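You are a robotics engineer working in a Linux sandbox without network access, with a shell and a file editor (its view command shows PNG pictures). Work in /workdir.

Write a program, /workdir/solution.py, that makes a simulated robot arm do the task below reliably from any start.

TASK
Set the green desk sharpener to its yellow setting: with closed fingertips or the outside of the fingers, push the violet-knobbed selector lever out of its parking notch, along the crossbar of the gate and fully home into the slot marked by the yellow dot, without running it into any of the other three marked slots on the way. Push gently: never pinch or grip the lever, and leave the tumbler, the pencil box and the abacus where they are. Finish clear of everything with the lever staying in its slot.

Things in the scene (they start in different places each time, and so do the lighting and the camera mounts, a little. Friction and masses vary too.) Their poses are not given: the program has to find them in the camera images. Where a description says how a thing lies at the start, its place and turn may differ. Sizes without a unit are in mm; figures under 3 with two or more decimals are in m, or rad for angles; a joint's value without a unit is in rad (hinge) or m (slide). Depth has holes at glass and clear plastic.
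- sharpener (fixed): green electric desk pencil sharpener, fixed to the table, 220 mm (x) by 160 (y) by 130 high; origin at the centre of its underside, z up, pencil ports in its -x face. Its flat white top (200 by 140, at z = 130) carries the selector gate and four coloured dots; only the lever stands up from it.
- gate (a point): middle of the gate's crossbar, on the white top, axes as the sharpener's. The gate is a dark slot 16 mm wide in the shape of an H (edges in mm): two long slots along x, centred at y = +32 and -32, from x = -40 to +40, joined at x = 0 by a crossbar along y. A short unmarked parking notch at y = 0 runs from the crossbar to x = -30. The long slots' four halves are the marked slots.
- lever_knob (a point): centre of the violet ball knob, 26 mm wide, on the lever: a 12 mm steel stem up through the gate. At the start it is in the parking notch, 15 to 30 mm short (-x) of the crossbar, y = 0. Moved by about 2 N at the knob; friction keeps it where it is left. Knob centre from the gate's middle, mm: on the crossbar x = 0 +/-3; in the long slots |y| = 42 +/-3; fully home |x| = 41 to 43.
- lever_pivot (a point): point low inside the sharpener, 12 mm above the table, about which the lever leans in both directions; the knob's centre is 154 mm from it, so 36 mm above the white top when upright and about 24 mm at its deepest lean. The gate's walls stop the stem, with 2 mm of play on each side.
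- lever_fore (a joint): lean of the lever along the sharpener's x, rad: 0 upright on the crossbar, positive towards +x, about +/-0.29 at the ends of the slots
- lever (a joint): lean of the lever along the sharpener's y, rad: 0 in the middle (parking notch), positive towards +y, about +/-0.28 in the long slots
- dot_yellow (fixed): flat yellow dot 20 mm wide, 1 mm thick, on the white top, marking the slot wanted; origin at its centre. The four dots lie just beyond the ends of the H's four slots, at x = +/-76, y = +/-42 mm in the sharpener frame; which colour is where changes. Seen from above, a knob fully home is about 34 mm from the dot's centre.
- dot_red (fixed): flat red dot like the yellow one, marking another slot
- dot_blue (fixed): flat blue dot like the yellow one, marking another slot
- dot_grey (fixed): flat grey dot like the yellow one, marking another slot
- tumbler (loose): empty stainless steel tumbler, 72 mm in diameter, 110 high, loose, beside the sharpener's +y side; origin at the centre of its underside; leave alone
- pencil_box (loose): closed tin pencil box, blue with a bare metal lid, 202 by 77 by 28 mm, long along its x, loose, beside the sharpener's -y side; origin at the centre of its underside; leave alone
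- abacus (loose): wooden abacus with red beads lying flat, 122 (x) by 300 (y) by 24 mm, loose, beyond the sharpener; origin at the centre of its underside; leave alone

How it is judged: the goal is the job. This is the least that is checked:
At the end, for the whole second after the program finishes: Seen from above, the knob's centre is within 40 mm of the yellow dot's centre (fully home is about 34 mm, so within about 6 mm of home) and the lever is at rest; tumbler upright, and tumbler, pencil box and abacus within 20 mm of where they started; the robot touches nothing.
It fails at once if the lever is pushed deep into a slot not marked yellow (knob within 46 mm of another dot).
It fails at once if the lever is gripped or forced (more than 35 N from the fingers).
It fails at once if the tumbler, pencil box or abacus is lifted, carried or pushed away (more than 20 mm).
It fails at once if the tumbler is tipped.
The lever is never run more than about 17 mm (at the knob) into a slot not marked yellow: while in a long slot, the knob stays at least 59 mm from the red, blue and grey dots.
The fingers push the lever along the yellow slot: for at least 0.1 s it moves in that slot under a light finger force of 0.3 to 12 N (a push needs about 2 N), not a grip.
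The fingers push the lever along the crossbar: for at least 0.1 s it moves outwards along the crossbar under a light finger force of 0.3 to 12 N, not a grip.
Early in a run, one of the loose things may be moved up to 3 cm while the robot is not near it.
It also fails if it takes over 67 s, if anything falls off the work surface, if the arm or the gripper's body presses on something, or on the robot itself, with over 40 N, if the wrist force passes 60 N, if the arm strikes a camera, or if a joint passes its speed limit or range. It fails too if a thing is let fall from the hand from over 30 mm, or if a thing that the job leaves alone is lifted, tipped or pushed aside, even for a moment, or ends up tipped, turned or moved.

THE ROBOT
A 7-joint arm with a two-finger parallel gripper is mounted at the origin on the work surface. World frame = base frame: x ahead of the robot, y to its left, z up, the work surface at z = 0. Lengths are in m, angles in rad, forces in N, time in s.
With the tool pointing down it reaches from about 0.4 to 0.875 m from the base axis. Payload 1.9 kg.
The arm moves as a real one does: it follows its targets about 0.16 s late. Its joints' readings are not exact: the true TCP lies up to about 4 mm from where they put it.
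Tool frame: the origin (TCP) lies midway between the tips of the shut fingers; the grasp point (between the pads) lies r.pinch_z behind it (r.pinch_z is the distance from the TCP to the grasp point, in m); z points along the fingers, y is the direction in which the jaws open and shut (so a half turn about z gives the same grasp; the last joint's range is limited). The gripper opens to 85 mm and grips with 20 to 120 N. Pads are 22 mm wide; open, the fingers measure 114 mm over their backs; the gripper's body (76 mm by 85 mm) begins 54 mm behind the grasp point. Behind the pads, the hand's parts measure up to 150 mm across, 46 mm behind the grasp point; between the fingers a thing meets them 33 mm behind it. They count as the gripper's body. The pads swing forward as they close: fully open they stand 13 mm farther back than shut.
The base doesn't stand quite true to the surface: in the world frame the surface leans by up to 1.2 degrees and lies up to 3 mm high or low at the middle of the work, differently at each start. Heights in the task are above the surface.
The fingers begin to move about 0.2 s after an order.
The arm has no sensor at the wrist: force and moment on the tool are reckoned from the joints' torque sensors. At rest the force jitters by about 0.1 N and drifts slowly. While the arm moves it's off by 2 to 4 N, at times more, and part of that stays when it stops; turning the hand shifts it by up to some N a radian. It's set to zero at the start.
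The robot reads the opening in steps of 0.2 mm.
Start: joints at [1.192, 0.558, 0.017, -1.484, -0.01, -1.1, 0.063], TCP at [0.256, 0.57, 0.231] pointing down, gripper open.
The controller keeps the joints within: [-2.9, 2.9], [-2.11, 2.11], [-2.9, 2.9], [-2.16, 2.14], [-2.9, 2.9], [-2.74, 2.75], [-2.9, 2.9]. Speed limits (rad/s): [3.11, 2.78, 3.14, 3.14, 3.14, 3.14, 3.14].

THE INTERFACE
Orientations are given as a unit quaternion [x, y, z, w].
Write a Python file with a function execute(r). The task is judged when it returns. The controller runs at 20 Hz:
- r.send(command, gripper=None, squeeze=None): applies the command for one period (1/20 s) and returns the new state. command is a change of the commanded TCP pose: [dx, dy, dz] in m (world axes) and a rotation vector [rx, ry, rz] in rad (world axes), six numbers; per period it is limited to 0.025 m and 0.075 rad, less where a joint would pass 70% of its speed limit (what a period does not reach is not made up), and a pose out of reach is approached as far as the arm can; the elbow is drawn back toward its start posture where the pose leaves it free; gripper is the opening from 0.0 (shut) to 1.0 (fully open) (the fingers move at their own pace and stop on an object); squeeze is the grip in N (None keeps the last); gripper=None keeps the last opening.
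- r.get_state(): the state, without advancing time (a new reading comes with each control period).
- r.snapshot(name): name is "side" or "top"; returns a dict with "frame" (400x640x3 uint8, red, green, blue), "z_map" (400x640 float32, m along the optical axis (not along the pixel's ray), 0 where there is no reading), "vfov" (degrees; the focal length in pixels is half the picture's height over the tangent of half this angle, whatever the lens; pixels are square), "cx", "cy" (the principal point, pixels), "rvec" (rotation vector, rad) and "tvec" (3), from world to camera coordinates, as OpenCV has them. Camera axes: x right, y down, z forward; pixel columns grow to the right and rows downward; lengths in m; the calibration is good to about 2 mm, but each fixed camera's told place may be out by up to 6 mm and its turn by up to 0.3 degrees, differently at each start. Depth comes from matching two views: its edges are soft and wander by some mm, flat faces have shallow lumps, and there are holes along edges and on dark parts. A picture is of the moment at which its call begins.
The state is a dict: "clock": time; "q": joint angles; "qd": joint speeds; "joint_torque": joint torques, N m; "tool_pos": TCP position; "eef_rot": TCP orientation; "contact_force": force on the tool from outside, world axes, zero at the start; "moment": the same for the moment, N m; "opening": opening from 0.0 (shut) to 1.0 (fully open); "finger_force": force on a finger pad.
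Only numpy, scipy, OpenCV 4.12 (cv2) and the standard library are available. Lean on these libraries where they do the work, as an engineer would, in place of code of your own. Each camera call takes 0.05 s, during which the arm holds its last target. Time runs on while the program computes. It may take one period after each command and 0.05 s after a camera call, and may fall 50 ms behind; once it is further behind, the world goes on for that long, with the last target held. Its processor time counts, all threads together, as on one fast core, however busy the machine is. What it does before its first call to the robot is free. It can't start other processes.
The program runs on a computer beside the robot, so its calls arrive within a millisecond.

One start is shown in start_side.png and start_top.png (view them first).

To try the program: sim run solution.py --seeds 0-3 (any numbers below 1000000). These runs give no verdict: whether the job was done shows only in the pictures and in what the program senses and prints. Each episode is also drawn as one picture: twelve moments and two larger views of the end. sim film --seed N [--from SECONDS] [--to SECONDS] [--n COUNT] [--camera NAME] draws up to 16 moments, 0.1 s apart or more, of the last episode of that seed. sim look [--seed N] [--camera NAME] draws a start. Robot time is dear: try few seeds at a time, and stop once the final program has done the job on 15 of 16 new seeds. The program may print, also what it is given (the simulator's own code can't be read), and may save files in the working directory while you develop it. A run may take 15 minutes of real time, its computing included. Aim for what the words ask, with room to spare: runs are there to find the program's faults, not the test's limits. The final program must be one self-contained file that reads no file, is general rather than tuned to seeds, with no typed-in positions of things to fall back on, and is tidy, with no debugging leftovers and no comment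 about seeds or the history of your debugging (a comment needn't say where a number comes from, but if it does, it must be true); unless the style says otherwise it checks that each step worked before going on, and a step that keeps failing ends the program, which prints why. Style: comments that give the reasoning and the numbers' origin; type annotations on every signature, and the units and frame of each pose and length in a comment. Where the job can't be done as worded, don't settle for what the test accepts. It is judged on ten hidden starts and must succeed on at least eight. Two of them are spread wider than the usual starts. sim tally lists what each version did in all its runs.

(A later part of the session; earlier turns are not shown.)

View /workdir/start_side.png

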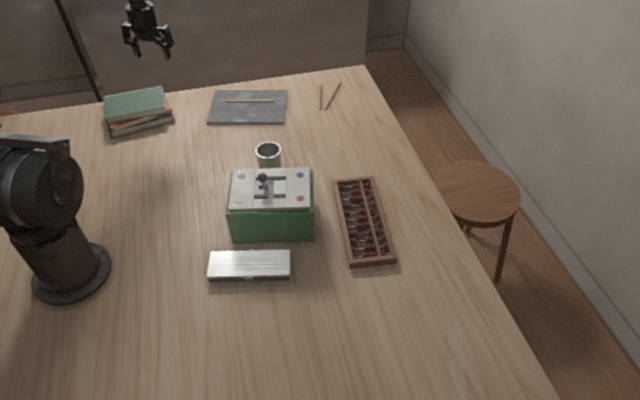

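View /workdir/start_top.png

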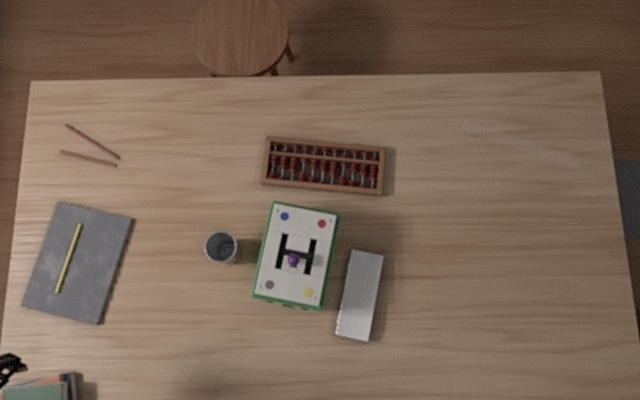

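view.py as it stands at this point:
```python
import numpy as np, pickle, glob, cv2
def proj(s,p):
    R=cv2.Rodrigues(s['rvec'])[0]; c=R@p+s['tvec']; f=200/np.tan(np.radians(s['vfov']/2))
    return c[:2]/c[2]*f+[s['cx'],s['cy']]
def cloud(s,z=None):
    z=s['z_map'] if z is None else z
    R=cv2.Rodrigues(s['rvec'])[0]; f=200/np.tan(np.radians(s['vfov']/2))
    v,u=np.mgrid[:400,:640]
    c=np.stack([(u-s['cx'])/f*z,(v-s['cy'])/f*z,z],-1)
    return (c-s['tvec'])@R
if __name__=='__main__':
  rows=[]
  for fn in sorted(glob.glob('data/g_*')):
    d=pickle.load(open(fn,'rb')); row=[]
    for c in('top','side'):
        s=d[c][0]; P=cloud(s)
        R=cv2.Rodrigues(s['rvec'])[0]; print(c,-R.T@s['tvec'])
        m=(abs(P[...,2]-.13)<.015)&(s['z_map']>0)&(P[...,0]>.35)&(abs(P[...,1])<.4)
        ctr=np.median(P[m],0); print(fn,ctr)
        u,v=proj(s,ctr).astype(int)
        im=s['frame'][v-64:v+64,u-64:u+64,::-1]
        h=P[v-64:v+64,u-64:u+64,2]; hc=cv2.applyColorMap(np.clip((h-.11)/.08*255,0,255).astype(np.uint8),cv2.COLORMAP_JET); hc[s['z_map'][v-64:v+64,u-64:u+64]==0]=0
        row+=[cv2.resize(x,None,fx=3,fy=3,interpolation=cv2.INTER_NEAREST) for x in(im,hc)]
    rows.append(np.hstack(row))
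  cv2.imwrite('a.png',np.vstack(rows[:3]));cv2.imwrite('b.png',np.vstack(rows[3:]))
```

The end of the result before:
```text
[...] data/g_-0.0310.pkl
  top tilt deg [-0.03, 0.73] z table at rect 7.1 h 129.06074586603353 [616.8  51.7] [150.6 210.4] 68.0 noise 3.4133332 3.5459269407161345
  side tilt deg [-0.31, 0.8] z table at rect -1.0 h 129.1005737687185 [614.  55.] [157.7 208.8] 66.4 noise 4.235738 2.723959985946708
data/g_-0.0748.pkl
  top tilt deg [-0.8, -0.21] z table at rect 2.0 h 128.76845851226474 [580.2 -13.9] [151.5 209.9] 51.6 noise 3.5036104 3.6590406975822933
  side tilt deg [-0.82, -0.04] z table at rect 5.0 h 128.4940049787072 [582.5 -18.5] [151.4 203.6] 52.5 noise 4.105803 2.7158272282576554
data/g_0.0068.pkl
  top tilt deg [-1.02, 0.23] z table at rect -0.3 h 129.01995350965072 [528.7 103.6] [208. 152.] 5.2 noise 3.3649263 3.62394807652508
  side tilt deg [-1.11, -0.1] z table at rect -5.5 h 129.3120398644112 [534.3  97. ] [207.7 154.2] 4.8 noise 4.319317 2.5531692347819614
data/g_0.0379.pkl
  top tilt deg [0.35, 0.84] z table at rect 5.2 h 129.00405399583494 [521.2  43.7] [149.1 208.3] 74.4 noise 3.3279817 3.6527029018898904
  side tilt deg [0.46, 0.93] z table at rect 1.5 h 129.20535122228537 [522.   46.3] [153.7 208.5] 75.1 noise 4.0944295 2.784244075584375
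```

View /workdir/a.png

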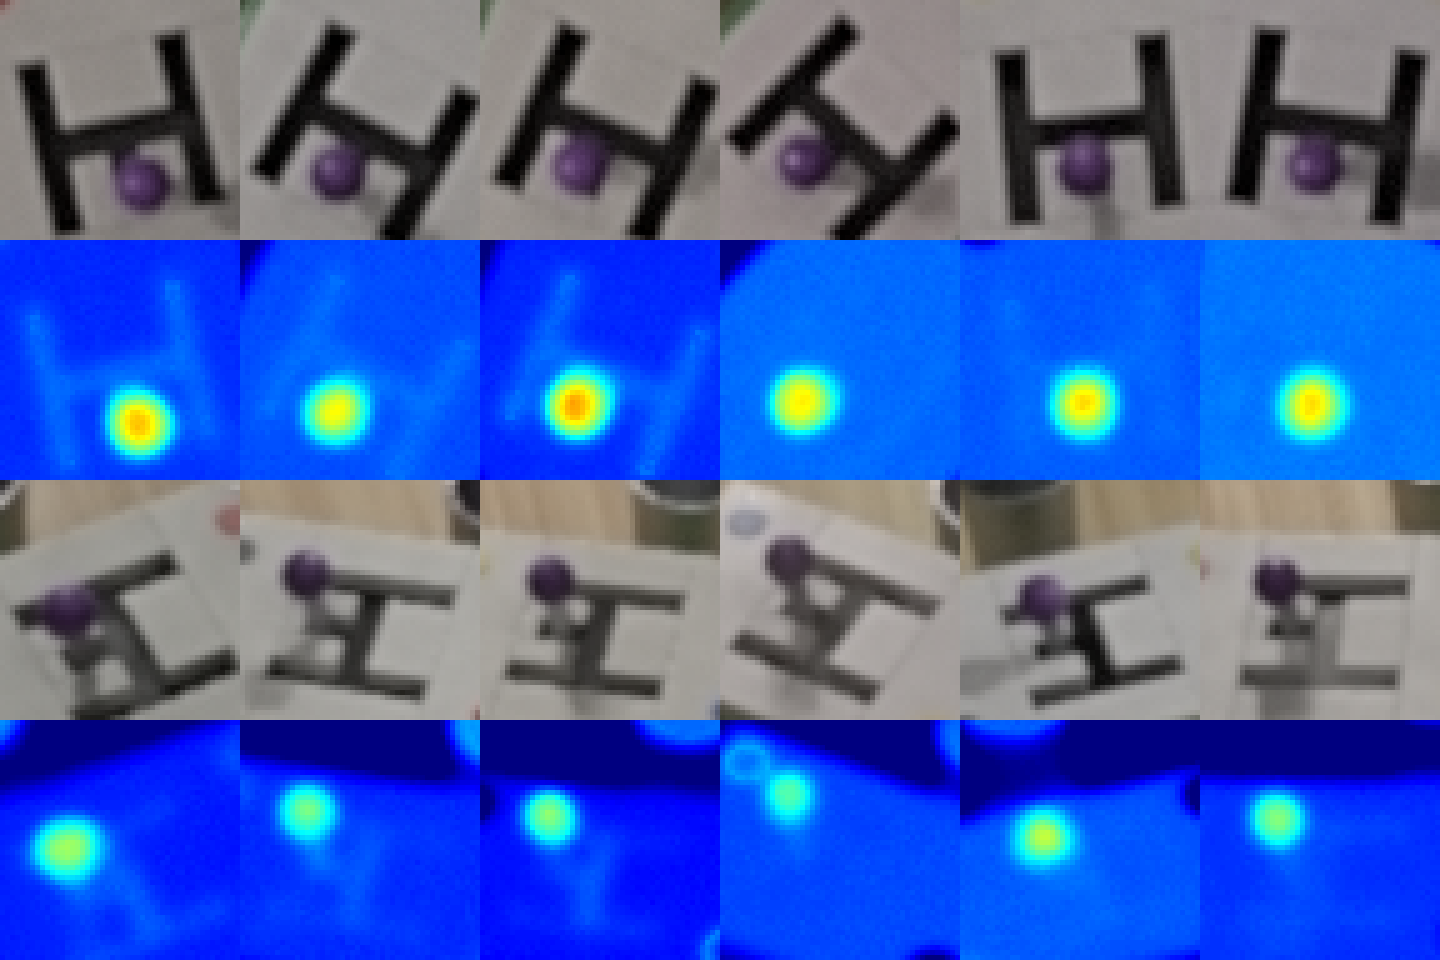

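```bash
cd /workdir; cat > base.py <<'E'
from __future__ import annotations
from dataclasses import dataclass
from typing import Any
import cv2
import numpy as np
from scipy.optimize import least_squares
from scipy.spatial.transform import Rotation

TOP_HEIGHT=0.130; PIVOT=np.array([0,0,-0.118]); LEVER=0.154; KNOB_R=0.013
DOTS=np.array([[sx*.076,sy*.042,0.001] for sx in(1,-1) for sy in (1,-1)])
class Failure(Exception): pass
@dataclass
class Frame:
    rot: np.ndarray
    origin: np.ndarray
    def to_world(self,p): return p@self.rot.T+self.origin
    def from_world(self,p): return (p-self.origin)@self.rot
class View:
    def __init__(self,shots):
        s=shots[0]
        self.rgb=np.mean([x['frame'] for x in shots],0,dtype=np.float32)
        self.depths=np.stack([x['z_map'] for x in shots])
        self.focal=self.rgb.shape[0]/2/np.tan(np.radians(s['vfov'])/2)
        self.centre=np.array([s['cx'],s['cy']])
        self.rot=cv2.Rodrigues(np.asarray(s['rvec'],float))[0]
        self.eye=-self.rot.T@np.asarray(s['tvec'])
    def project(self,p):
        c=(p-self.eye)@self.rot.T
        return c[...,:2]/c[...,2:]*self.focal+self.centre
    def ray(self,px):
        xy=(px-self.centre)/self.focal
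        return np.concatenate([xy,np.ones_like(xy[...,:1])],-1)@self.rot
    def cloud(self):
        v,u=np.indices(self.rgb.shape[:2])
        z=np.where((self.depths>0).all(0),self.depths.mean(0),np.nan)
        return self.eye+self.ray(np.dstack([u,v]))*z[...,None]
    def rectify(self,fr,half,z=0.):
        y,x=np.mgrid[-half[1]:half[1]+1,-half[0]:half[0]+1]/1000
        px=self.project(fr.to_world(np.dstack([x,y,np.full_like(x,z)]))).astype(np.float32)
        return cv2.remap(self.rgb,px,None,cv2.INTER_LINEAR),x,y
def rough(view):
    P=view.cloud(); Q=P[::4,::4].reshape(-1,3)
    Q=Q[(abs(Q[:,2])<.03)&(np.hypot(Q[:,0],Q[:,1])<1.0)]
    A=np.c_[Q[:,:2],np.ones(len(Q))]
    pl=least_squares(lambda c:A@c-Q[:,2],np.zeros(3),jac=lambda c:A,loss='cauchy',f_scale=.002).x
    h=P[...,2]-P[...,:2]@pl[:2]-pl[2]
    m=cv2.morphologyEx((abs(h-TOP_HEIGHT)<.012).astype(np.uint8),cv2.MORPH_OPEN,np.ones((3,3)))
    n,l,st,_=cv2.connectedComponentsWithStats(m); k=1+st[1:,4].argmax()
    c,size,ang=cv2.minAreaRect(P[l==k][:,:2].astype(np.float32))
    yaw=np.radians(ang+(90 if size[0]<size[1] else 0))
    up=np.array([-pl[0],-pl[1],1]); up/=np.linalg.norm(up)
    y=np.cross(up,[np.cos(yaw),np.sin(yaw),0]); y/=np.linalg.norm(y)
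    return Frame(np.c_[np.cross(y,up),y,up],np.array([*c,pl@[*c,1]+TOP_HEIGHT]))
def refine(view,fr):
    for _ in range(2):
        im,x,y=view.rectify(fr,(92,60))
        ax,ay=abs(x),abs(y)
        dist=np.minimum(np.maximum(ax-.040,abs(ay-.032)-.008),np.maximum(ax-.008,ay-.04))
        t=np.clip(.5+dist/.004,0,1)-.5*np.clip(.5-(np.hypot(ax-.076,ay-.042)-.01)/.004,0,1)
        g=im.min(2)
        vi=np.minimum(im[...,0],im[...,2])-im[...,1]
        j,i=np.unravel_index(cv2.GaussianBlur(vi,(0,0),4).argmax(),vi.shape)
        mask=(np.hypot(x-x[j,i],y-y[j,i])>.018).astype(np.uint8)
        cc,W=cv2.findTransformECC(t.astype(np.float32),g,np.eye(2,3,dtype=np.float32),cv2.MOTION_EUCLIDEAN,(3,50,1e-5),mask,5)
        sh=(W@[92,60,1]-[92,60])/1000
        fr=Frame(fr.rot@Rotation.from_euler('z',np.arctan2(W[1,0],W[0,0])).as_matrix(),fr.to_world(np.r_[sh,0]))
    return fr,cc
def knob_ray(view,fr):
    im,x,y=view.rectify(fr,(70,70),.03)
    vi=cv2.GaussianBlur(np.minimum(im[...,0],im[...,2])-im[...,1],(0,0),1.5)
    vi-=np.median(vi)
    j,i=np.unravel_index(vi.argmax(),vi.shape)
    w=np.clip(vi-.35*vi.max(),0,None)*(np.hypot(x-x[j,i],y-y[j,i])<.025)
    c=np.array([(w*x).sum()/w.sum(),(w*y).sum()/w.sum(),.03])
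    d=c-fr.from_world(view.eye); d/=np.linalg.norm(d)
    return c,d,vi.max(),(vi>.5*vi.max()).sum()
def knob(view,fr):
    c,d,peak,area=knob_ray(view,fr)
    o=c-PIVOT; b=o@d
    return c+d*(-b-np.sqrt(b*b-o@o+LEVER**2)),peak,area
def survey(top,side):
    fr,cc=refine(top,rough(top))
    if knob(top,fr)[0][0]>0: fr=Frame(fr.rot*[-1,-1,1],fr.origin)
    k,peak,area=knob(top,fr)
    px=np.rint(top.project(fr.to_world(DOTS))).astype(int)
    col=np.array([top.rgb[v-2:v+3,u-2:u+3].mean((0,1)) for u,v in px])
    ye=(np.minimum(col[:,0],col[:,1])-col[:,2])/col.max(1)
    fs=rough(side); fs=Frame(fr.rot,fs.origin)
    c,d,p2,a2=knob_ray(side,fs)
    ks=c+d*(k[2]-c[2])/d[2]
    fs2=Frame(fr.rot,fs.to_world(ks-k))
    print('cc %.3f'%cc,'yaw %.1f'%np.degrees(np.arctan2(fr.rot[1,0],fr.rot[0,0])),'knob',k*1e3,'peak/area %.0f %d %.0f %d'%(peak,area,p2,a2),'yellow',ye*100,'top',fr.origin*1e3,'side',fs.origin*1e3,fs2.origin*1e3)
    return fr,fs2,k,DOTS[ye.argmax()]
np.set_printoptions(precision=1,suppress=True,linewidth=250)
E
cat > p2.py <<'E'
from base import *
import pickle,glob,time
for fn in sorted(glob.glob('data/g_*')):
    d=pickle.load(open(fn,'rb')); t=time.time()
    survey(View(d['top']),View(d['side'])); print(time.time()-t)
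E
python3 p2.py
cat base.py > exp1.py; cat >> exp1.py <<'E'
import pickle
def execute(r):
    log=[]; shots={}
    S=[r.get_state()]; cmd=np.array(S[0]['tool_pos'],float); tag=['']
    def send(d,rv=np.zeros(3)):
        nonlocal cmd
        S[0]=r.send(np.r_[d,rv],gripper=0.,squeeze=20); cmd=cmd+d
        log.append((tag[0],cmd.copy(),S[0])); return S[0]
    def hold(n):
        for _ in range(n): send(np.zeros(3))
    def move(p,R=None,v=.25,settle=6):
        d=p-cmd; rv=np.zeros(3) if R is None else (R*Rotation.from_quat(S[0]['eef_rot']).inv()).as_rotvec()
        n=int(max(np.linalg.norm(d)/v,np.linalg.norm(rv)/.7,.4)*20)+1
        s=(1-np.cos(np.linspace(0,np.pi,n+1)))/2
        for f in np.diff(s): send(d*f,rv*f)
        hold(settle)
    def view(n,k=3): 
        x=[r.snapshot(n) for _ in range(k)]; shots[tag[0]+n]=x; return View(x)
    ft,fs,k,dot=survey(view('top'),view('side'))
    fr=Frame(ft.rot,(ft.origin+fs.origin)/2)
    sx,sy=np.sign(dot[:2])
    def ori(d):
        best=None
        for s in(1,-1):
            y=fr.rot@d*s; z=-fr.rot[:,2]; x=np.cross(y,z)
            if best is None or x[0]>best[0,0]: best=np.c_[x,y,z]
        return Rotation.from_matrix(best)
    def kz(xy): return np.sqrt(LEVER**2-xy[0]**2-xy[1]**2)+PIVOT[2]
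    for i,(d,end) in enumerate([(np.array([1.,0,0]),.0026),(np.array([0,sy,0]),.044),(np.array([sx,0,0]),.042)]):
        st=k-d*(.013+.008+.016); st[2]=k[2]-.011
        tag[0]='go%d'%i
        move(fr.to_world(st+[0,0,.055]),ori(d)); view('top',1); view('side',1)
        print('err',(S[0]['tool_pos']-cmd)*1e3,'q',np.round(S[0]['q'],2).tolist())
        tag[0]='down%d'%i
        move(fr.to_world(st),v=.06); view('top',1); view('side',1)
        tag[0]='push%d'%i
        F=[];s=0
        while s<end-k@d+.016+.012:
            s+=.0005
            p=st+d*s; p[2]=kz(k+d*min(max(s-.016,0),end-k@d))-.011
            send(fr.to_world(p)-cmd)
            F.append(-(S[0]['contact_force']@fr.rot)@d)
            if len(F)>14 and F[-1]-np.median(F[8:14])>8: break
        print('tcp',fr.from_world(S[0]['tool_pos'])*1e3)
        tag[0]='hold%d'%i
        hold(6); view('side',1)
        tag[0]='back%d'%i
        move(fr.to_world(p-d*.008),settle=0)
        move(fr.to_world(p-d*.008+[0,0,.07]),v=.12); 
        v=view('side'); print('side knob',knob(v,fs)[0]*1e3,knob(v,fs)[1:]); view('top',1)
        tag[0]='look%d'%i
        move(fr.origin+[-.05,.25,.1]); 
        v=view('side'); print('side knob',knob(v,fs)[0]*1e3,knob(v,fs)[1:])
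        v=view('top'); k=knob(v,ft)[0]; print('top knob',k*1e3,knob(v,ft)[1:],S[0]['clock'])
    pickle.dump((log,shots,fr.rot,fr.origin),open('data/e1_%.4f.pkl'%shots['top'][0]['tvec'][0],'wb'))
E
sim run exp1.py --seeds 0-1; ls pics
```

```text
cc 0.942 yaw 13.5 knob [-25.3   0.6  33.9] peak/area 32 484 24 677 yellow [  1.5  -1.3  27.8 -41.4] top [ 533.7 -130.5  129.9] side [ 534.2 -128.7  123.9] [ 535.1 -128.7  123.9]
0.06606197357177734
cc 0.950 yaw -28.2 knob [-25.    1.3  34. ] peak/area 27 437 21 687 yellow [-47.2   0.8  -0.5  28.8] top [602.2  -4.9 128.1] side [604.4  -4.6 132.6] [600.8  -4.2 132.6]
0.0584721565246582
cc 0.957 yaw -22.5 knob [-21.7   1.7  34.5] peak/area 34 485 24 708 yellow [  0.  -45.9  30.7   1.2] top [614.5  52.7 137.1] side [613.6  54.2 129. ] [608.4  56.6 129. ]
0.08412742614746094
cc 0.952 yaw -37.8 knob [-25.3   1.5  33.9] peak/area 26 479 16 570 yellow [  0.2  27.3 -42.8  -2.8] top [577.9 -14.6 132. ] side [581.8 -17.7 135. ] [578.  -15.6 135. ]
0.05335402488708496
cc 0.943 yaw 4.5 knob [-18.8   0.3  34.9] peak/area 28 441 22 643 yellow [ 29.5 -44.6   0.9  -1.2] top [529.4 104.7 129.7] side [534.   99.  124.4] [533.7  98.2 124.5]
0.057166337966918945
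cc 0.951 yaw -15.3 knob [-20.1   1.6  34.7] peak/area 26 433 21 666 yellow [ -1.4  27.5  -0.2 -48.4] top [521.2  43.8 135.2] side [522.2  47.3 131.5] [519.7  45.5 131.5]
0.05469107627868652
seed 0: stopped at 38.38 s: the program stopped with an error, or used up its computing time (38.38 s, 0.07 s of it while the program computed)
  peaks (forces smoothed over 0.04 s; joint_speed as a share of its limit): {'wrist_N': 19.73, 'joint_speed': 0.39}
  printed:
    Traceback (most recent call last):
      File "/workdir/exp1.py", line 149, in execute
        pickle.dump((log,shots,fr.rot,fr.origin),open('data/e1_%.4f.pkl'%shots['top'][0]['tvec'][0],'wb'))
        ~~~~~~~~~~~^^^^^^^^^^^^^^^^^^^^^^^^^^^^^^^^^^^^^^^^^^^^^^^^^^^^^^^^^^^^^^^^^^^^^^^^^^^^^^^^^^^^^^^
    OSError: [Errno 27] File too large
    cc 0.957 yaw -22.5 knob [-21.7   1.8  34.5] peak/area 35 484 23 714 yellow [ -0.  -45.8  30.6   1.1] top [614.5  52.7 137.1] side [612.9  53.9 129. ] [608.3  56.6 129. ]
    err [-0.7  1.1  1. ] q [0.25, 0.49, -0.09, -1.66, 0.07, -0.99, -1.04]
    tcp [-22.1   2.1  25.8]
    side knob [ 3.5  1.2 36. ] (np.float32(24.340237), np.int64(770))
    side knob [ 4.2 -0.  35.9] (np.float32(22.645622), np.int64(791))
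    top knob [ 2.9  0.4 36. ] (np.float32(26.37868), np.int64(573)) 11.625
    err [ 0.3  1.1 -1. ] q [0.23, 0.6, -0.24, -1.51, 0.18, -1.06, 0.34]
    tcp [ 3.  17.2 21. ]
    side knob [ 4.8 42.6 29.9] (np.float32(23.152882), np.int64(509))
    side knob [ 5.  42.4 30. ] (np.float32(24.053104), np.int64(531))
    top knob [ 3.5 43.2 29.8] (np.float32(29.061565), np.int64(498)) 24.825
    err [ 1.  -1.8  1.3] q [-0.0, 0.62, 0.27, -1.43, -0.16, -1.11, -0.89]
    tcp [-15.3  43.4  15.3]
    side knob [-40.4  42.2  24.5] (np.float32(25.4282), np.int64(493))
    side knob [-39.3  38.8  25.8] (np.float32(21.748737), np.int64(503))
    top knob [-39.9  41.9  24.7] (np.float32(24.872917), np.int64(485)) 38.075
seed 1: stopped at 38.63 s: the program stopped with an error, or used up its computing time (38.63 s, 0.07 s of it while the program computed)
  peaks (forces smoothed over 0.04 s; joint_speed as a share of its limit): {'wrist_N': 28.14, 'joint_speed': 0.42}
  printed:
    Traceback (most recent call last):
      File "/workdir/exp1.py", line 149, in execute
        pickle.dump((log,shots,fr.rot,fr.origin),open('data/e1_%.4f.pkl'%shots['top'][0]['tvec'][0],'wb'))
        ~~~~~~~~~~~^^^^^^^^^^^^^^^^^^^^^^^^^^^^^^^^^^^^^^^^^^^^^^^^^^^^^^^^^^^^^^^^^^^^^^^^^^^^^^^^^^^^^^^
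    OSError: [Errno 27] File too large
    cc 0.943 yaw 4.5 knob [-18.8   0.3  34.9] peak/area 28 441 22 639 yellow [ 29.5 -44.6   0.9  -1.3] top [529.4 104.7 129.7] side [534.7  96.6 124.5] [533.6  98.1 124.5]
    err [0.9 1.2 0.3] q [0.57, 0.49, -0.43, -1.77, 0.25, -0.95, 1.53]
    tcp [-20.7   0.5  25.8]
    side knob [ 6.5  0.2 35.9] (np.float32(21.13551), np.int64(651))
    side knob [ 6.3  0.6 35.9] (np.float32(21.594315), np.int64(648))
    top knob [ 4.5  0.5 35.9] (np.float32(27.125057), np.int64(462)) 12.975
    err [ 2.6 -0.9  3. ] q [0.07, 0.43, 0.15, -1.76, -0.08, -0.97, 0.17]
    tcp [ 4.4 13.5 21.9]
    side knob [ 5.9 44.1 29.4] (np.float32(20.91314), np.int64(539))
    side knob [ 5.9 44.5 29.3] (np.float32(22.277748), np.int64(548))
    top knob [ 4.9 41.8 30.1] (np.float32(27.181627), np.int64(446)) 25.725
    err [-0.   0.7 -0.1] q [0.54, 0.5, -0.3, -1.73, 0.19, -0.96, 1.66]
    tcp [17.7 42.  14.9]
    side knob [44.9 42.8 23. ] (np.float32(23.539), np.int64(479))
    side knob [44.9 43.1 22.9] (np.float32(23.837154), np.int64(495))
    top knob [43.4 42.4 23.5] (np.float32(26.95484), np.int64(424)) 38.325
seed 0 drawn, picture: /workdir/pics/film_8_0.png
seed 1 drawn, picture: /workdir/pics/film_8_1.png
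2 run
film_8_0.png
film_8_1.png
```

View /workdir/pics/film_8_1.png

```bash
cd /workdir; ls -la data; sim film --seed 1 --from 5 --to 9 --n 4 --camera foo
```

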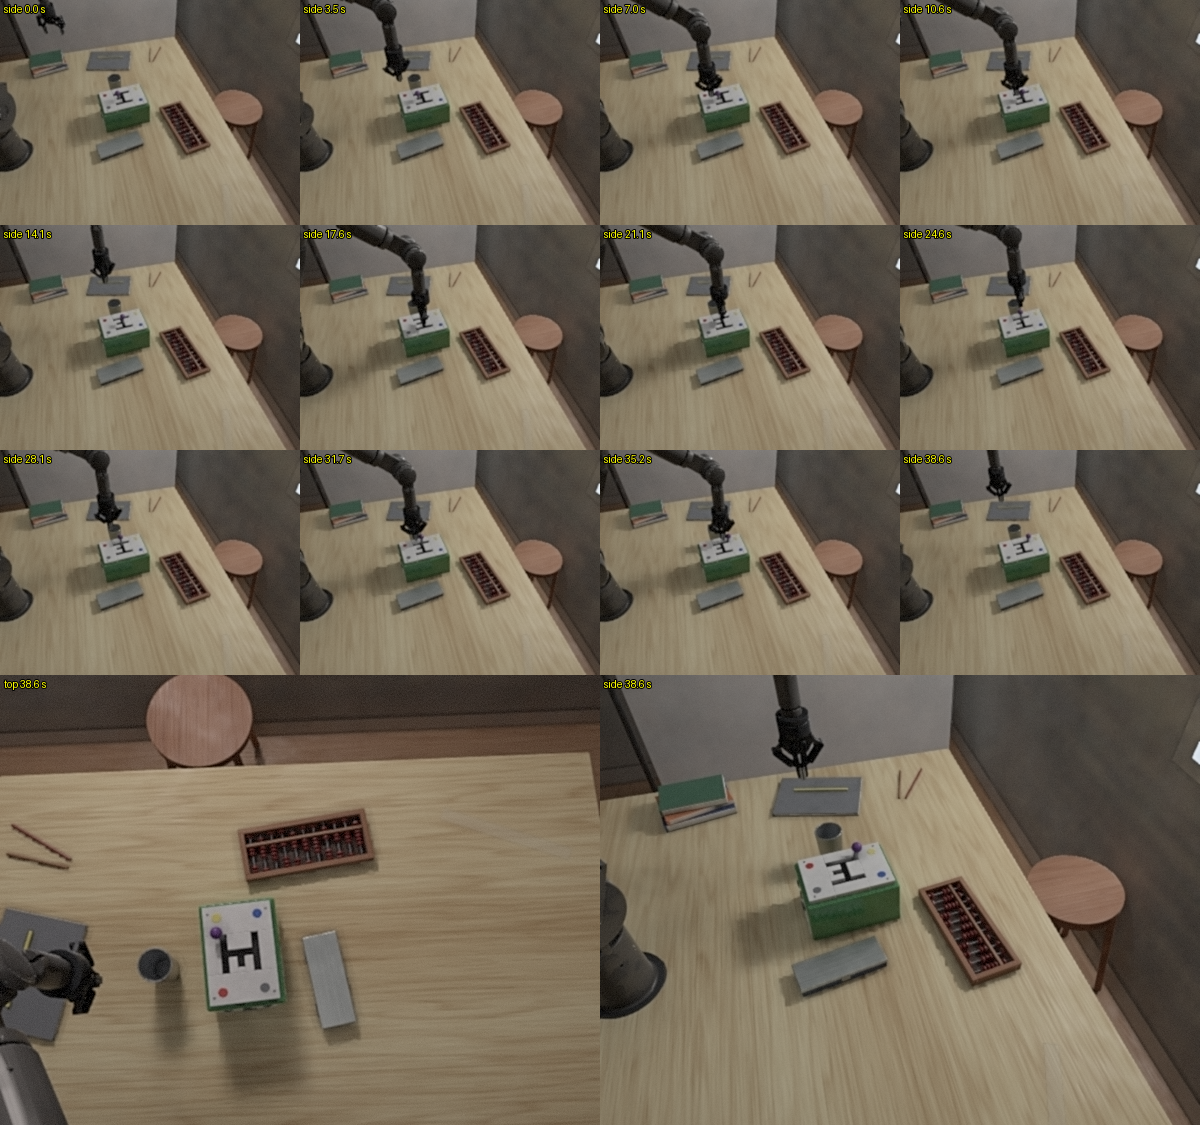

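```text
total 215104
drwxr-xr-x 2 agent agent     4096 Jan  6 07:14 .
drwxr-xr-x 4 agent agent     4096 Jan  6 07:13 ..
-rw-r--r-- 1 agent agent 67108864 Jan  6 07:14 e1_-0.0310.pkl
-rw-r--r-- 1 agent agent 67108864 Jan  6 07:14 e1_0.0068.pkl
-rw-r--r-- 1 agent agent 14338846 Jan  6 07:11 g_-0.0230.pkl
-rw-r--r-- 1 agent agent 14338846 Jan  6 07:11 g_-0.0235.pkl
-rw-r--r-- 1 agent agent 14338846 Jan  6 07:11 g_-0.0310.pkl
-rw-r--r-- 1 agent agent 14338846 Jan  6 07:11 g_-0.0748.pkl
-rw-r--r-- 1 agent agent 14338846 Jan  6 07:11 g_0.0068.pkl
-rw-r--r-- 1 agent agent 14338846 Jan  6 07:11 g_0.0379.pkl
refused: cameras: side, top
```

```bash
cd /workdir; python3 -c "import matplotlib; print(matplotlib.__version__)"; cat > rec.py <<'E'
import pickle,glob,numpy as np
for fn in glob.glob('data/e1_*'):
    u=pickle._Unpickler(open(fn,'rb'))
    try: u.load()
    except Exception as e: print(e)
    st=u.metastack+[u.stack]
    log=[x for s in st for x in s if isinstance(x,list) and len(x)>300][0]
    shots={}
    for s in st:
        for a,b in zip(s,s[1:]):
            if isinstance(a,str) and isinstance(b,list) and b and isinstance(b[0],dict) and 'frame' in b[0]: shots[a]=b
    print(len(log),list(shots))
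    pickle.dump((log,shots),open(fn.replace('e1','r1'),'wb'))
E
python3 rec.py; rm data/e1*
```

```text

715 ['top', 'side', 'go0top', 'go0side', 'down0top', 'down0side', 'hold0side', 'back0side', 'back0top', 'look0side', 'look0top', 'go1top', 'go1side', 'down1top', 'down1side', 'hold1side', 'back1side', 'back1top', 'look1side', 'look1top', 'go2top']

720 ['top', 'side', 'go0top', 'go0side', 'down0top', 'down0side', 'hold0side', 'back0side', 'back0top', 'look0side', 'look0top', 'go1top', 'go1side', 'down1top', 'down1side', 'hold1side', 'back1side', 'back1top', 'look1side', 'look1top', 'go2top']
Traceback (most recent call last):
  File "<string>", line 1, in <module>
    import matplotlib; print(matplotlib.__version__)
    ^^^^^^^^^^^^^^^^^
ModuleNotFoundError: No module named 'matplotlib'
```

```bash
cd /workdir; cat > pl.py <<'E'
import pickle,glob,numpy as np,cv2
def plot(series,lo,hi,w=500,h=300,title='',step=5):
    im=np.full((h,w,3),255,np.uint8)
    for g in np.arange(np.ceil(lo/step)*step,hi,step):
        y=int(h-(g-lo)/(hi-lo)*h); cv2.line(im,(0,y),(w,y),(210,210,210) if g else (90,90,90)); cv2.putText(im,'%g'%g,(0,y),0,.35,(0,0,0))
    for s,c in zip(series,[(0,0,255),(0,160,0),(255,0,0),(0,0,0),(200,0,200)]):
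        p=np.c_[np.linspace(0,w-1,len(s)),h-(np.array(s)-lo)/(hi-lo)*h].astype(np.int32); cv2.polylines(im,[p],False,c,1,cv2.LINE_AA)
    cv2.putText(im,title,(30,14),0,.45,(0,0,0)); cv2.rectangle(im,(0,0),(w-1,h-1),(0,0,0)); return im
if __name__=='__main__':
  np.set_printoptions(precision=1,suppress=True,linewidth=250)
  rows=[];ims=[]
  for fn in sorted(glob.glob('data/r1_*')):
    log,shots=pickle.load(open(fn,'rb')); r1=[];r2=[]
    for i in range(3):
        L=[l for l in log if l[0] in('push%d'%i,'hold%d'%i)]
        c=np.array([l[1] for l in L]); p=np.array([l[2]['tool_pos'] for l in L]); F=np.array([l[2]['contact_force'] for l in L])
        d=c[20]-c[0]; d[2]=0; d/=np.linalg.norm(d); R=np.c_[d,np.cross([0,0,1],d),[0,0,1]]
        r1.append(plot(list((-F@R).T),-10,25,title='force along/lat/z n=%d'%len(L)))
        r2.append(plot(list(((c-p)@R*1e3).T),-3,6,title='cmd-pos mm',step=1,h=200))
        print(i,(-F@d)[-16:],((p-p[-1])@d*1e3)[-16:])
    rows+=[np.hstack(r1),np.hstack(r2)]
    print({t:round(max(np.linalg.norm(l[2]['contact_force']) for l in log if l[0]==t),1) for t in dict.fromkeys(l[0] for l in log)})
    from view import proj
    row=[]
    for k,t in(('down0side','down0'),('hold0side','hold0'),('hold1side','hold1'),('down0top','down0'),('back0top','back0')):
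        s=shots[k][0]; u,v=proj(s,[l[1] for l in log if l[0]==t][-1]).astype(int)
        row.append(cv2.resize(s['frame'][v-50:v+25,u-37:u+38,::-1],None,fx=4,fy=4,interpolation=cv2.INTER_CUBIC))
    ims.append(np.hstack(row))
  cv2.imwrite('a.png',np.vstack(rows)); cv2.imwrite('b.png',np.vstack(ims))
E
python3 pl.py
```

View /workdir/a.png

View /workdir/b.png

```text
0 [ 2.3  2.6  2.1  2.5  2.5  3.4  5.5  7.4  9.1 11.1 12.4 13.8 14.7 15.  15.2 15.1] [-3.2 -2.7 -2.2 -1.7 -1.2 -0.7 -0.5 -0.4 -0.3 -0.2 -0.1 -0.  -0.   0.   0.   0. ]
1 [ 7.8  7.5  7.3  7.1  8.6  9.2 10.6 11.6 12.8 14.3 15.2 16.1 16.1 16.5 17.3 17.5] [-2.7 -2.2 -1.7 -1.2 -0.9 -0.7 -0.6 -0.5 -0.4 -0.3 -0.2 -0.1 -0.1 -0.  -0.   0. ]
2 [ 2.6  2.5  2.6  1.7  2.1  2.2  3.1  4.4  6.2  7.2  8.   9.3 10.  10.2 10.3 10.3] [-3.7 -3.1 -2.7 -2.1 -1.6 -1.1 -0.7 -0.5 -0.3 -0.2 -0.2 -0.1 -0.   0.   0.   0. ]
{'go0': np.float64(4.1), 'down0': np.float64(3.4), 'push0': np.float64(14.3), 'hold0': np.float64(19.8), 'back0': np.float64(21.1), 'look0': np.float64(3.8), 'go1': np.float64(12.0), 'down1': np.float64(12.6), 'push1': np.float64(18.1), 'hold1': np.float64(22.3), 'back1': np.float64(23.7), 'look1': np.float64(13.7), 'go2': np.float64(11.1), 'down2': np.float64(3.4), 'push2': np.float64(8.4), 'hold2': np.float64(10.8), 'back2': np.float64(11.1), 'look2': np.float64(3.0)}
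0 [10.2 10.2 10.2 10.3  9.6  9.6 11.6 13.6 15.2 17.1 19.7 21.1 22.3 22.9 23.5 24. ] [-3.1 -2.6 -2.1 -1.6 -1.1 -0.6 -0.4 -0.3 -0.3 -0.2 -0.1 -0.1 -0.  -0.  -0.   0. ]
1 [1.4 1.7 1.2 1.7 2.  1.5 2.8 4.2 5.3 7.1 7.9 8.7 8.9 9.  9.  9. ] [-3.6 -3.1 -2.6 -2.  -1.5 -1.  -0.6 -0.4 -0.4 -0.2 -0.1  0.   0.   0.   0.   0. ]
2 [10.7  9.6  9.2  9.4  9.8 10.3 10.1 11.9 14.1 16.1 18.1 19.3 20.7 21.3 21.8 21.9] [-3.9 -3.4 -2.9 -2.4 -1.9 -1.4 -0.9 -0.6 -0.4 -0.3 -0.2 -0.1 -0.1 -0.  -0.   0. ]
{'go0': np.float64(13.5), 'down0': np.float64(12.5), 'push0': np.float64(21.9), 'hold0': np.float64(31.0), 'back0': np.float64(36.2), 'look0': np.float64(13.6), 'go1': np.float64(13.3), 'down1': np.float64(7.5), 'push1': np.float64(11.7), 'hold1': np.float64(14.7), 'back1': np.float64(14.5), 'look1': np.float64(6.4), 'go2': np.float64(12.2), 'down2': np.float64(12.1), 'push2': np.float64(21.3), 'hold2': np.float64(28.8), 'back2': np.float64(30.1), 'look2': np.float64(12.3)}
```

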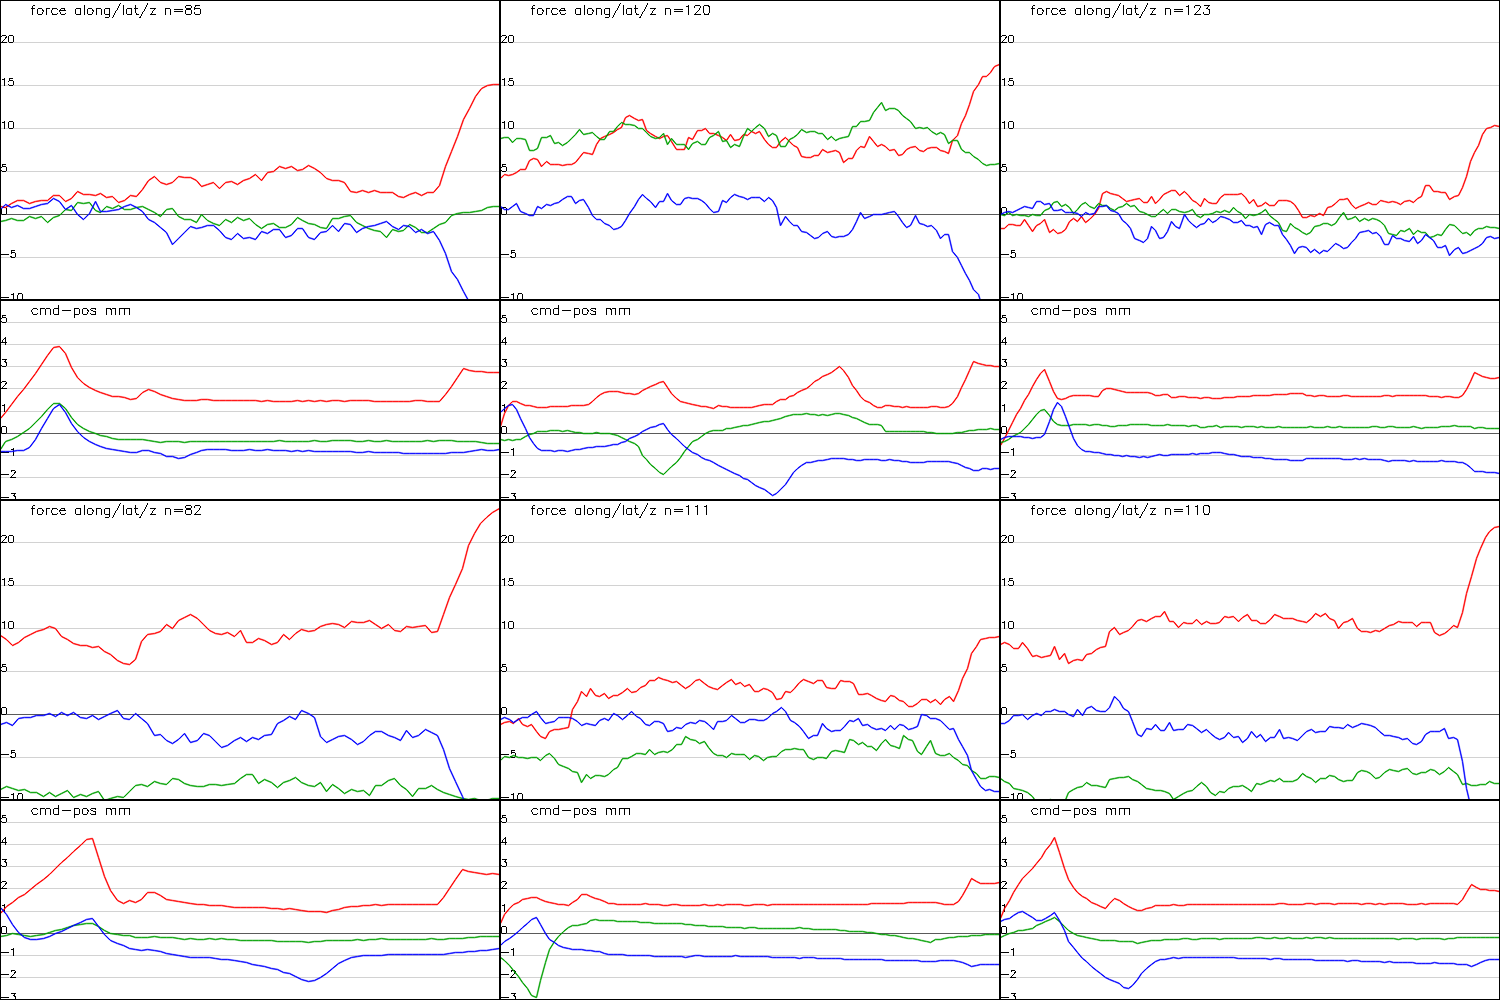

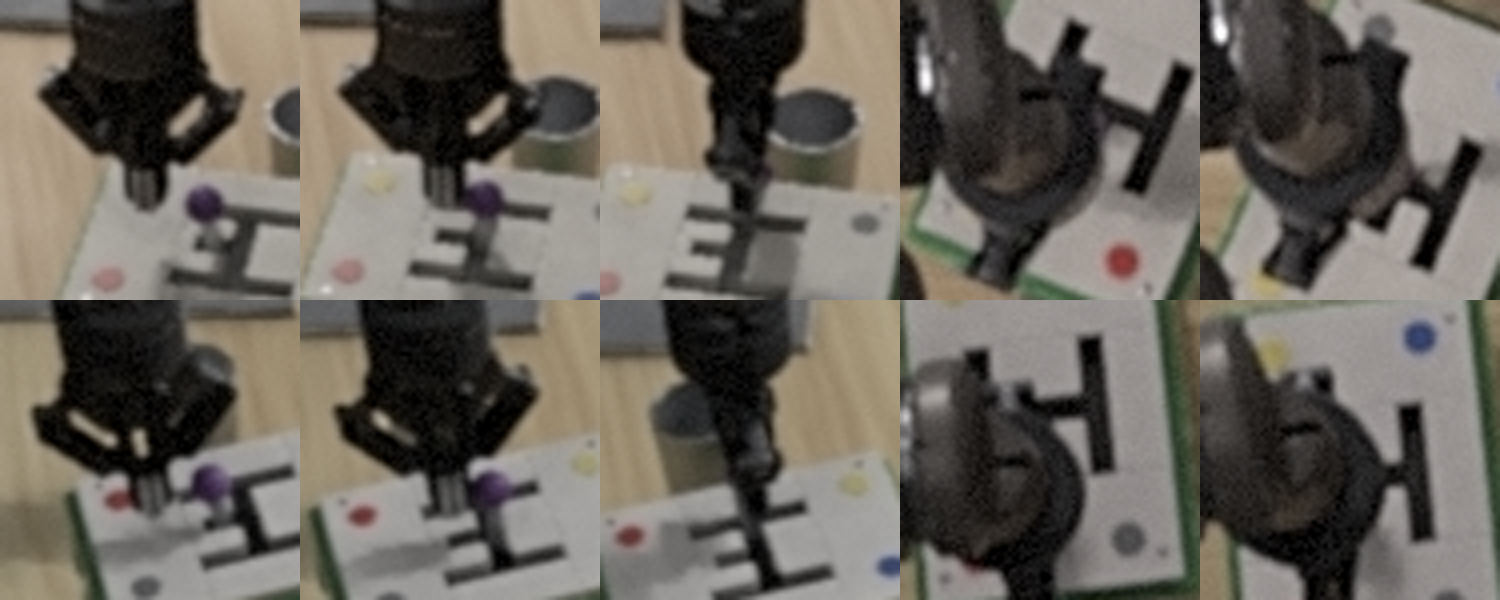

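```bash
cd /workdir; cat > p3.py <<'E'
from base import *
import pickle,glob,time
from scipy.ndimage import map_coordinates
from scipy.optimize import minimize
def knob2(view,fr,R=.013):
    k=knob(view,fr)[0]
    g=view.rgb[...,1]
    a=np.linspace(0,2*np.pi,48,endpoint=False); ring=np.c_[np.cos(a),np.sin(a)]
    c0=view.project(fr.to_world(k)); rad=R*view.focal/np.linalg.norm(fr.to_world(k)-view.eye)
    def sc(c):
        s=lambda r: map_coordinates(g,(c+ring*r)[:,::-1].T,order=1)
        return -np.sqrt(np.abs(s(rad+.8)-s(rad-.8))+1).sum()
    o=np.mgrid[-1.5:1.51:.1,-1.5:1.51:.1].reshape(2,-1).T
    c=c0+o[np.argmin([sc(c0+x) for x in o])]
    d=view.ray(c)@fr.rot; d/=np.linalg.norm(d); e=fr.from_world(view.eye)
    o=e-PIVOT; b=o@d
    return k*1e3,(e+d*(-b-np.sqrt(b*b-o@o+LEVER**2)))*1e3
def dots(view,fr):
    im,x,y=view.rectify(fr,(95,62),.001); g=im.min(2); out=[]
    for d in DOTS:
        rr=np.hypot(x-d[0],y-d[1]); w=np.median(g[(rr>.014)&(rr<.017)])-g; w=np.clip(w-.3*w[rr<.005].mean(),0,None)*(rr<.015)
        out.append([(w*x).sum()/w.sum()-d[0],(w*y).sum()/w.sum()-d[1]])
    return np.array(out).ravel()*1e3
for fn in sorted(glob.glob('data/g_*')):
    d=pickle.load(open(fn,'rb')); v=View(d['top']); fr,_=refine(v,rough(v))
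    if knob(v,fr)[0][0]>0: fr=Frame(fr.rot*[-1,-1,1],fr.origin)
    print(fn,*knob2(v,fr),'dots',dots(v,fr))
    f=fn.replace('g_','r1_')
    if glob.glob(f):
        sh=pickle.load(open(f,'rb'))[1]
        for k in('look0top','look1top'): print('   ',k,*knob2(View(sh[k]),fr))
E
python3 p3.py
cat base.py > exp2.py; cat >> exp2.py <<'E'
import pickle
def execute(r):
    log=[]
    S=[r.get_state()]; cmd=np.array(S[0]['tool_pos'],float); tag=['']
    def send(d,rv=np.zeros(3)):
        nonlocal cmd
        S[0]=r.send(np.r_[d,rv],gripper=0.,squeeze=20); cmd=cmd+d
        log.append((tag[0],cmd.copy(),S[0])); return S[0]
    def hold(n):
        for _ in range(n): send(np.zeros(3))
    def move(p,R=None,v=.25,settle=6):
        d=p-cmd; rv=np.zeros(3) if R is None else (R*Rotation.from_quat(S[0]['eef_rot']).inv()).as_rotvec()
        n=int(max(np.linalg.norm(d)/v,np.linalg.norm(rv)/.7,.4)*20)+1
        s=(1-np.cos(np.linspace(0,np.pi,n+1)))/2
        for f in np.diff(s): send(d*f,rv*f)
        hold(settle)
    def view(n,k=3): return View([r.snapshot(n) for _ in range(k)])
    ft,fs,k,dot=survey(view('top'),view('side'))
    fr=Frame(ft.rot,(ft.origin+fs.origin)/2)
    def ori(d):
        best=None
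        for s in(1,-1):
            y=fr.rot@d*s; z=-fr.rot[:,2]; x=np.cross(y,z)
            if best is None or x[0]>best[0,0]: best=np.c_[x,y,z]
        return Rotation.from_matrix(best)
    d=np.array([1.,0,0]); st=k-d*.04; st[2]=.025
    move(fr.to_world(st+[0,0,.055]),ori(d)); move(fr.to_world(st),v=.06)
    move(fr.to_world(np.array([-.033,0,.025])),v=.015,settle=0)
    for dz in (11,5,8,14,17,20,24):
        tag[0]='m'; p=np.array([-.036,0,.036-dz/1e3]); move(fr.to_world(p),v=.03,settle=0)
        tag[0]='push%d'%dz; F=[]
        while p[0]<-.012:
            p[0]+=.00025; send(fr.to_world(p)-cmd); F.append(-(S[0]['contact_force']@fr.rot))
            if len(F)>20 and F[-1][0]-np.median(np.array(F)[-16:-6,0])>3.5: break
        b=np.median(np.array(F)[-16:-6],0)
        print(dz,'tcp',fr.from_world(S[0]['tool_pos'])*1e3,'dF',F[-1]-b,end=' ')
        send(-fr.rot@d*.002); F.append(-(S[0]['contact_force']@fr.rot))
        for _ in range(4): hold(1); F.append(-(S[0]['contact_force']@fr.rot))
        print((np.array(F)-b)[-12:,0],(np.array(F)-b)[-12:,2])
    pickle.dump(log,open('data/e2.pkl','wb'))
E
sim run exp2.py --seeds 1
```

```text
data/g_-0.0230.pkl [-25.3   0.6  33.9] [-25.5  -0.   33.9] dots [ 0.  -1.   0.1 -0.9  0.1 -1.7  0.6 -1.1]
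data/g_-0.0235.pkl [-25.    1.3  34. ] [-25.    0.   33.9] dots [ 0.3 -0.5  0.4 -0.3  0.5 -0.7  0.4 -0.6]
data/g_-0.0310.pkl [-21.7   1.7  34.5] [-20.8   0.   34.6] dots [ 1.1 -0.5  0.8 -0.2  1.5 -0.7  1.2  0.1]
    look0top [ 2.9  0.4 36. ] [ 2.1 -0.4 36. ]
    look1top [ 3.5 43.2 29.8] [ 4.  41.7 30.2]
data/g_-0.0748.pkl [-25.3   1.5  33.9] [-23.9   0.2  34.1] dots [ 0.8 -0.2  1.3 -0.4  1.4 -0.4  1.4 -0.3]
data/g_0.0068.pkl [-18.8   0.3  34.9] [-20.1  -0.   34.7] dots [-0.5 -0.4  0.  -0.   0.1 -0.  -0.1  0. ]
    look0top [ 4.5  0.5 35.9] [ 1.4 -0.1 36. ]
    look1top [ 4.9 41.8 30.1] [ 3.5 41.  30.4]
data/g_0.0379.pkl [-20.1   1.6  34.7] [-19.7   0.1  34.7] dots [ 0.4 -0.5  0.3 -0.7  0.8 -0.3  0.6 -0.1]
seed 1: ran (37.21 s, 0.06 s of it while the program computed)
  peaks (forces smoothed over 0.04 s; joint_speed as a share of its limit): {'wrist_N': 15.05, 'joint_speed': 0.18}
  printed:
    cc 0.943 yaw 4.5 knob [-18.8   0.3  34.9] peak/area 28 441 22 639 yellow [ 29.5 -44.6   0.9  -1.3] top [529.4 104.7 129.7] side [534.7  96.6 124.5] [533.6  98.1 124.5]
    11 tcp [-20.8   0.3  25.9] dF [ 3.8 -0.3 -3.1] [-0.6 -0.5 -0.4  0.3  1.4  2.5  3.8  4.6  5.2  5.5  6.   6.6] [ 0.1  0.4  0.  -0.6 -1.1 -2.1 -3.1 -3.7 -4.3 -4.8 -5.3 -5.9]
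    5 tcp [-19.9   0.2  31.8] dF [ 4.5  1.  -1.8] [ 0.1 -0.1  1.1  1.4  2.5  3.3  4.5  5.8  6.   6.1  6.2  6.2] [-0.1  0.7  0.5 -0.2 -0.7 -1.4 -1.8 -2.4 -2.6 -2.5 -2.6 -2.6]
    8 tcp [-20.6   0.3  28.8] dF [ 4.3 -0.6 -2. ] [-1.1 -1.  -0.1  0.7  1.6  2.8  4.3  5.8  6.1  6.2  6.1  6.1] [ 0.4  0.7  0.4 -0.2 -0.6 -1.3 -2.  -2.7 -3.  -3.  -2.9 -2.9]
    14 tcp [-20.9   0.5  22.7] dF [ 4.  -1.1 -1.4] [-0.3 -0.2 -0.3  1.   1.8  2.5  4.   5.2  5.   5.   4.9  5. ] [ 0.2  0.1  0.5  0.6 -0.1 -0.8 -1.4 -2.2 -2.6 -2.5 -2.4 -2.5]
    17 tcp [-21.1   0.8  19.7] dF [ 3.8 -0.6 -2.8] [0.3 0.4 0.5 0.9 1.9 2.5 3.8 5.2 5.3 5.3 5.3 5.3] [ 0.5  0.4  0.4 -0.2 -0.6 -1.7 -2.8 -3.3 -3.3 -3.1 -3.2 -3.2]
    20 tcp [-21.2   0.8  16.8] dF [ 4.1  0.8 -1.7] [0.2 0.3 0.6 0.9 2.3 2.9 4.1 5.1 6.5 7.1 7.  6.9] [-0.4 -0.4 -0.2 -0.4 -0.9 -1.3 -1.7 -2.5 -2.6 -2.8 -2.6 -2.6]
    24 tcp [-21.3   0.8  12.7] dF [ 3.9 -0.1 -1.6] [0.7 0.9 1.1 0.8 1.9 2.8 3.9 5.  6.4 6.6 6.7 6.7] [ 0.   0.3 -0.1 -0.  -0.3 -0.7 -1.6 -2.7 -2.6 -2.7 -2.7 -2.7]
seed 1 drawn, picture: /workdir/pics/film_9_1.png
1 run
```

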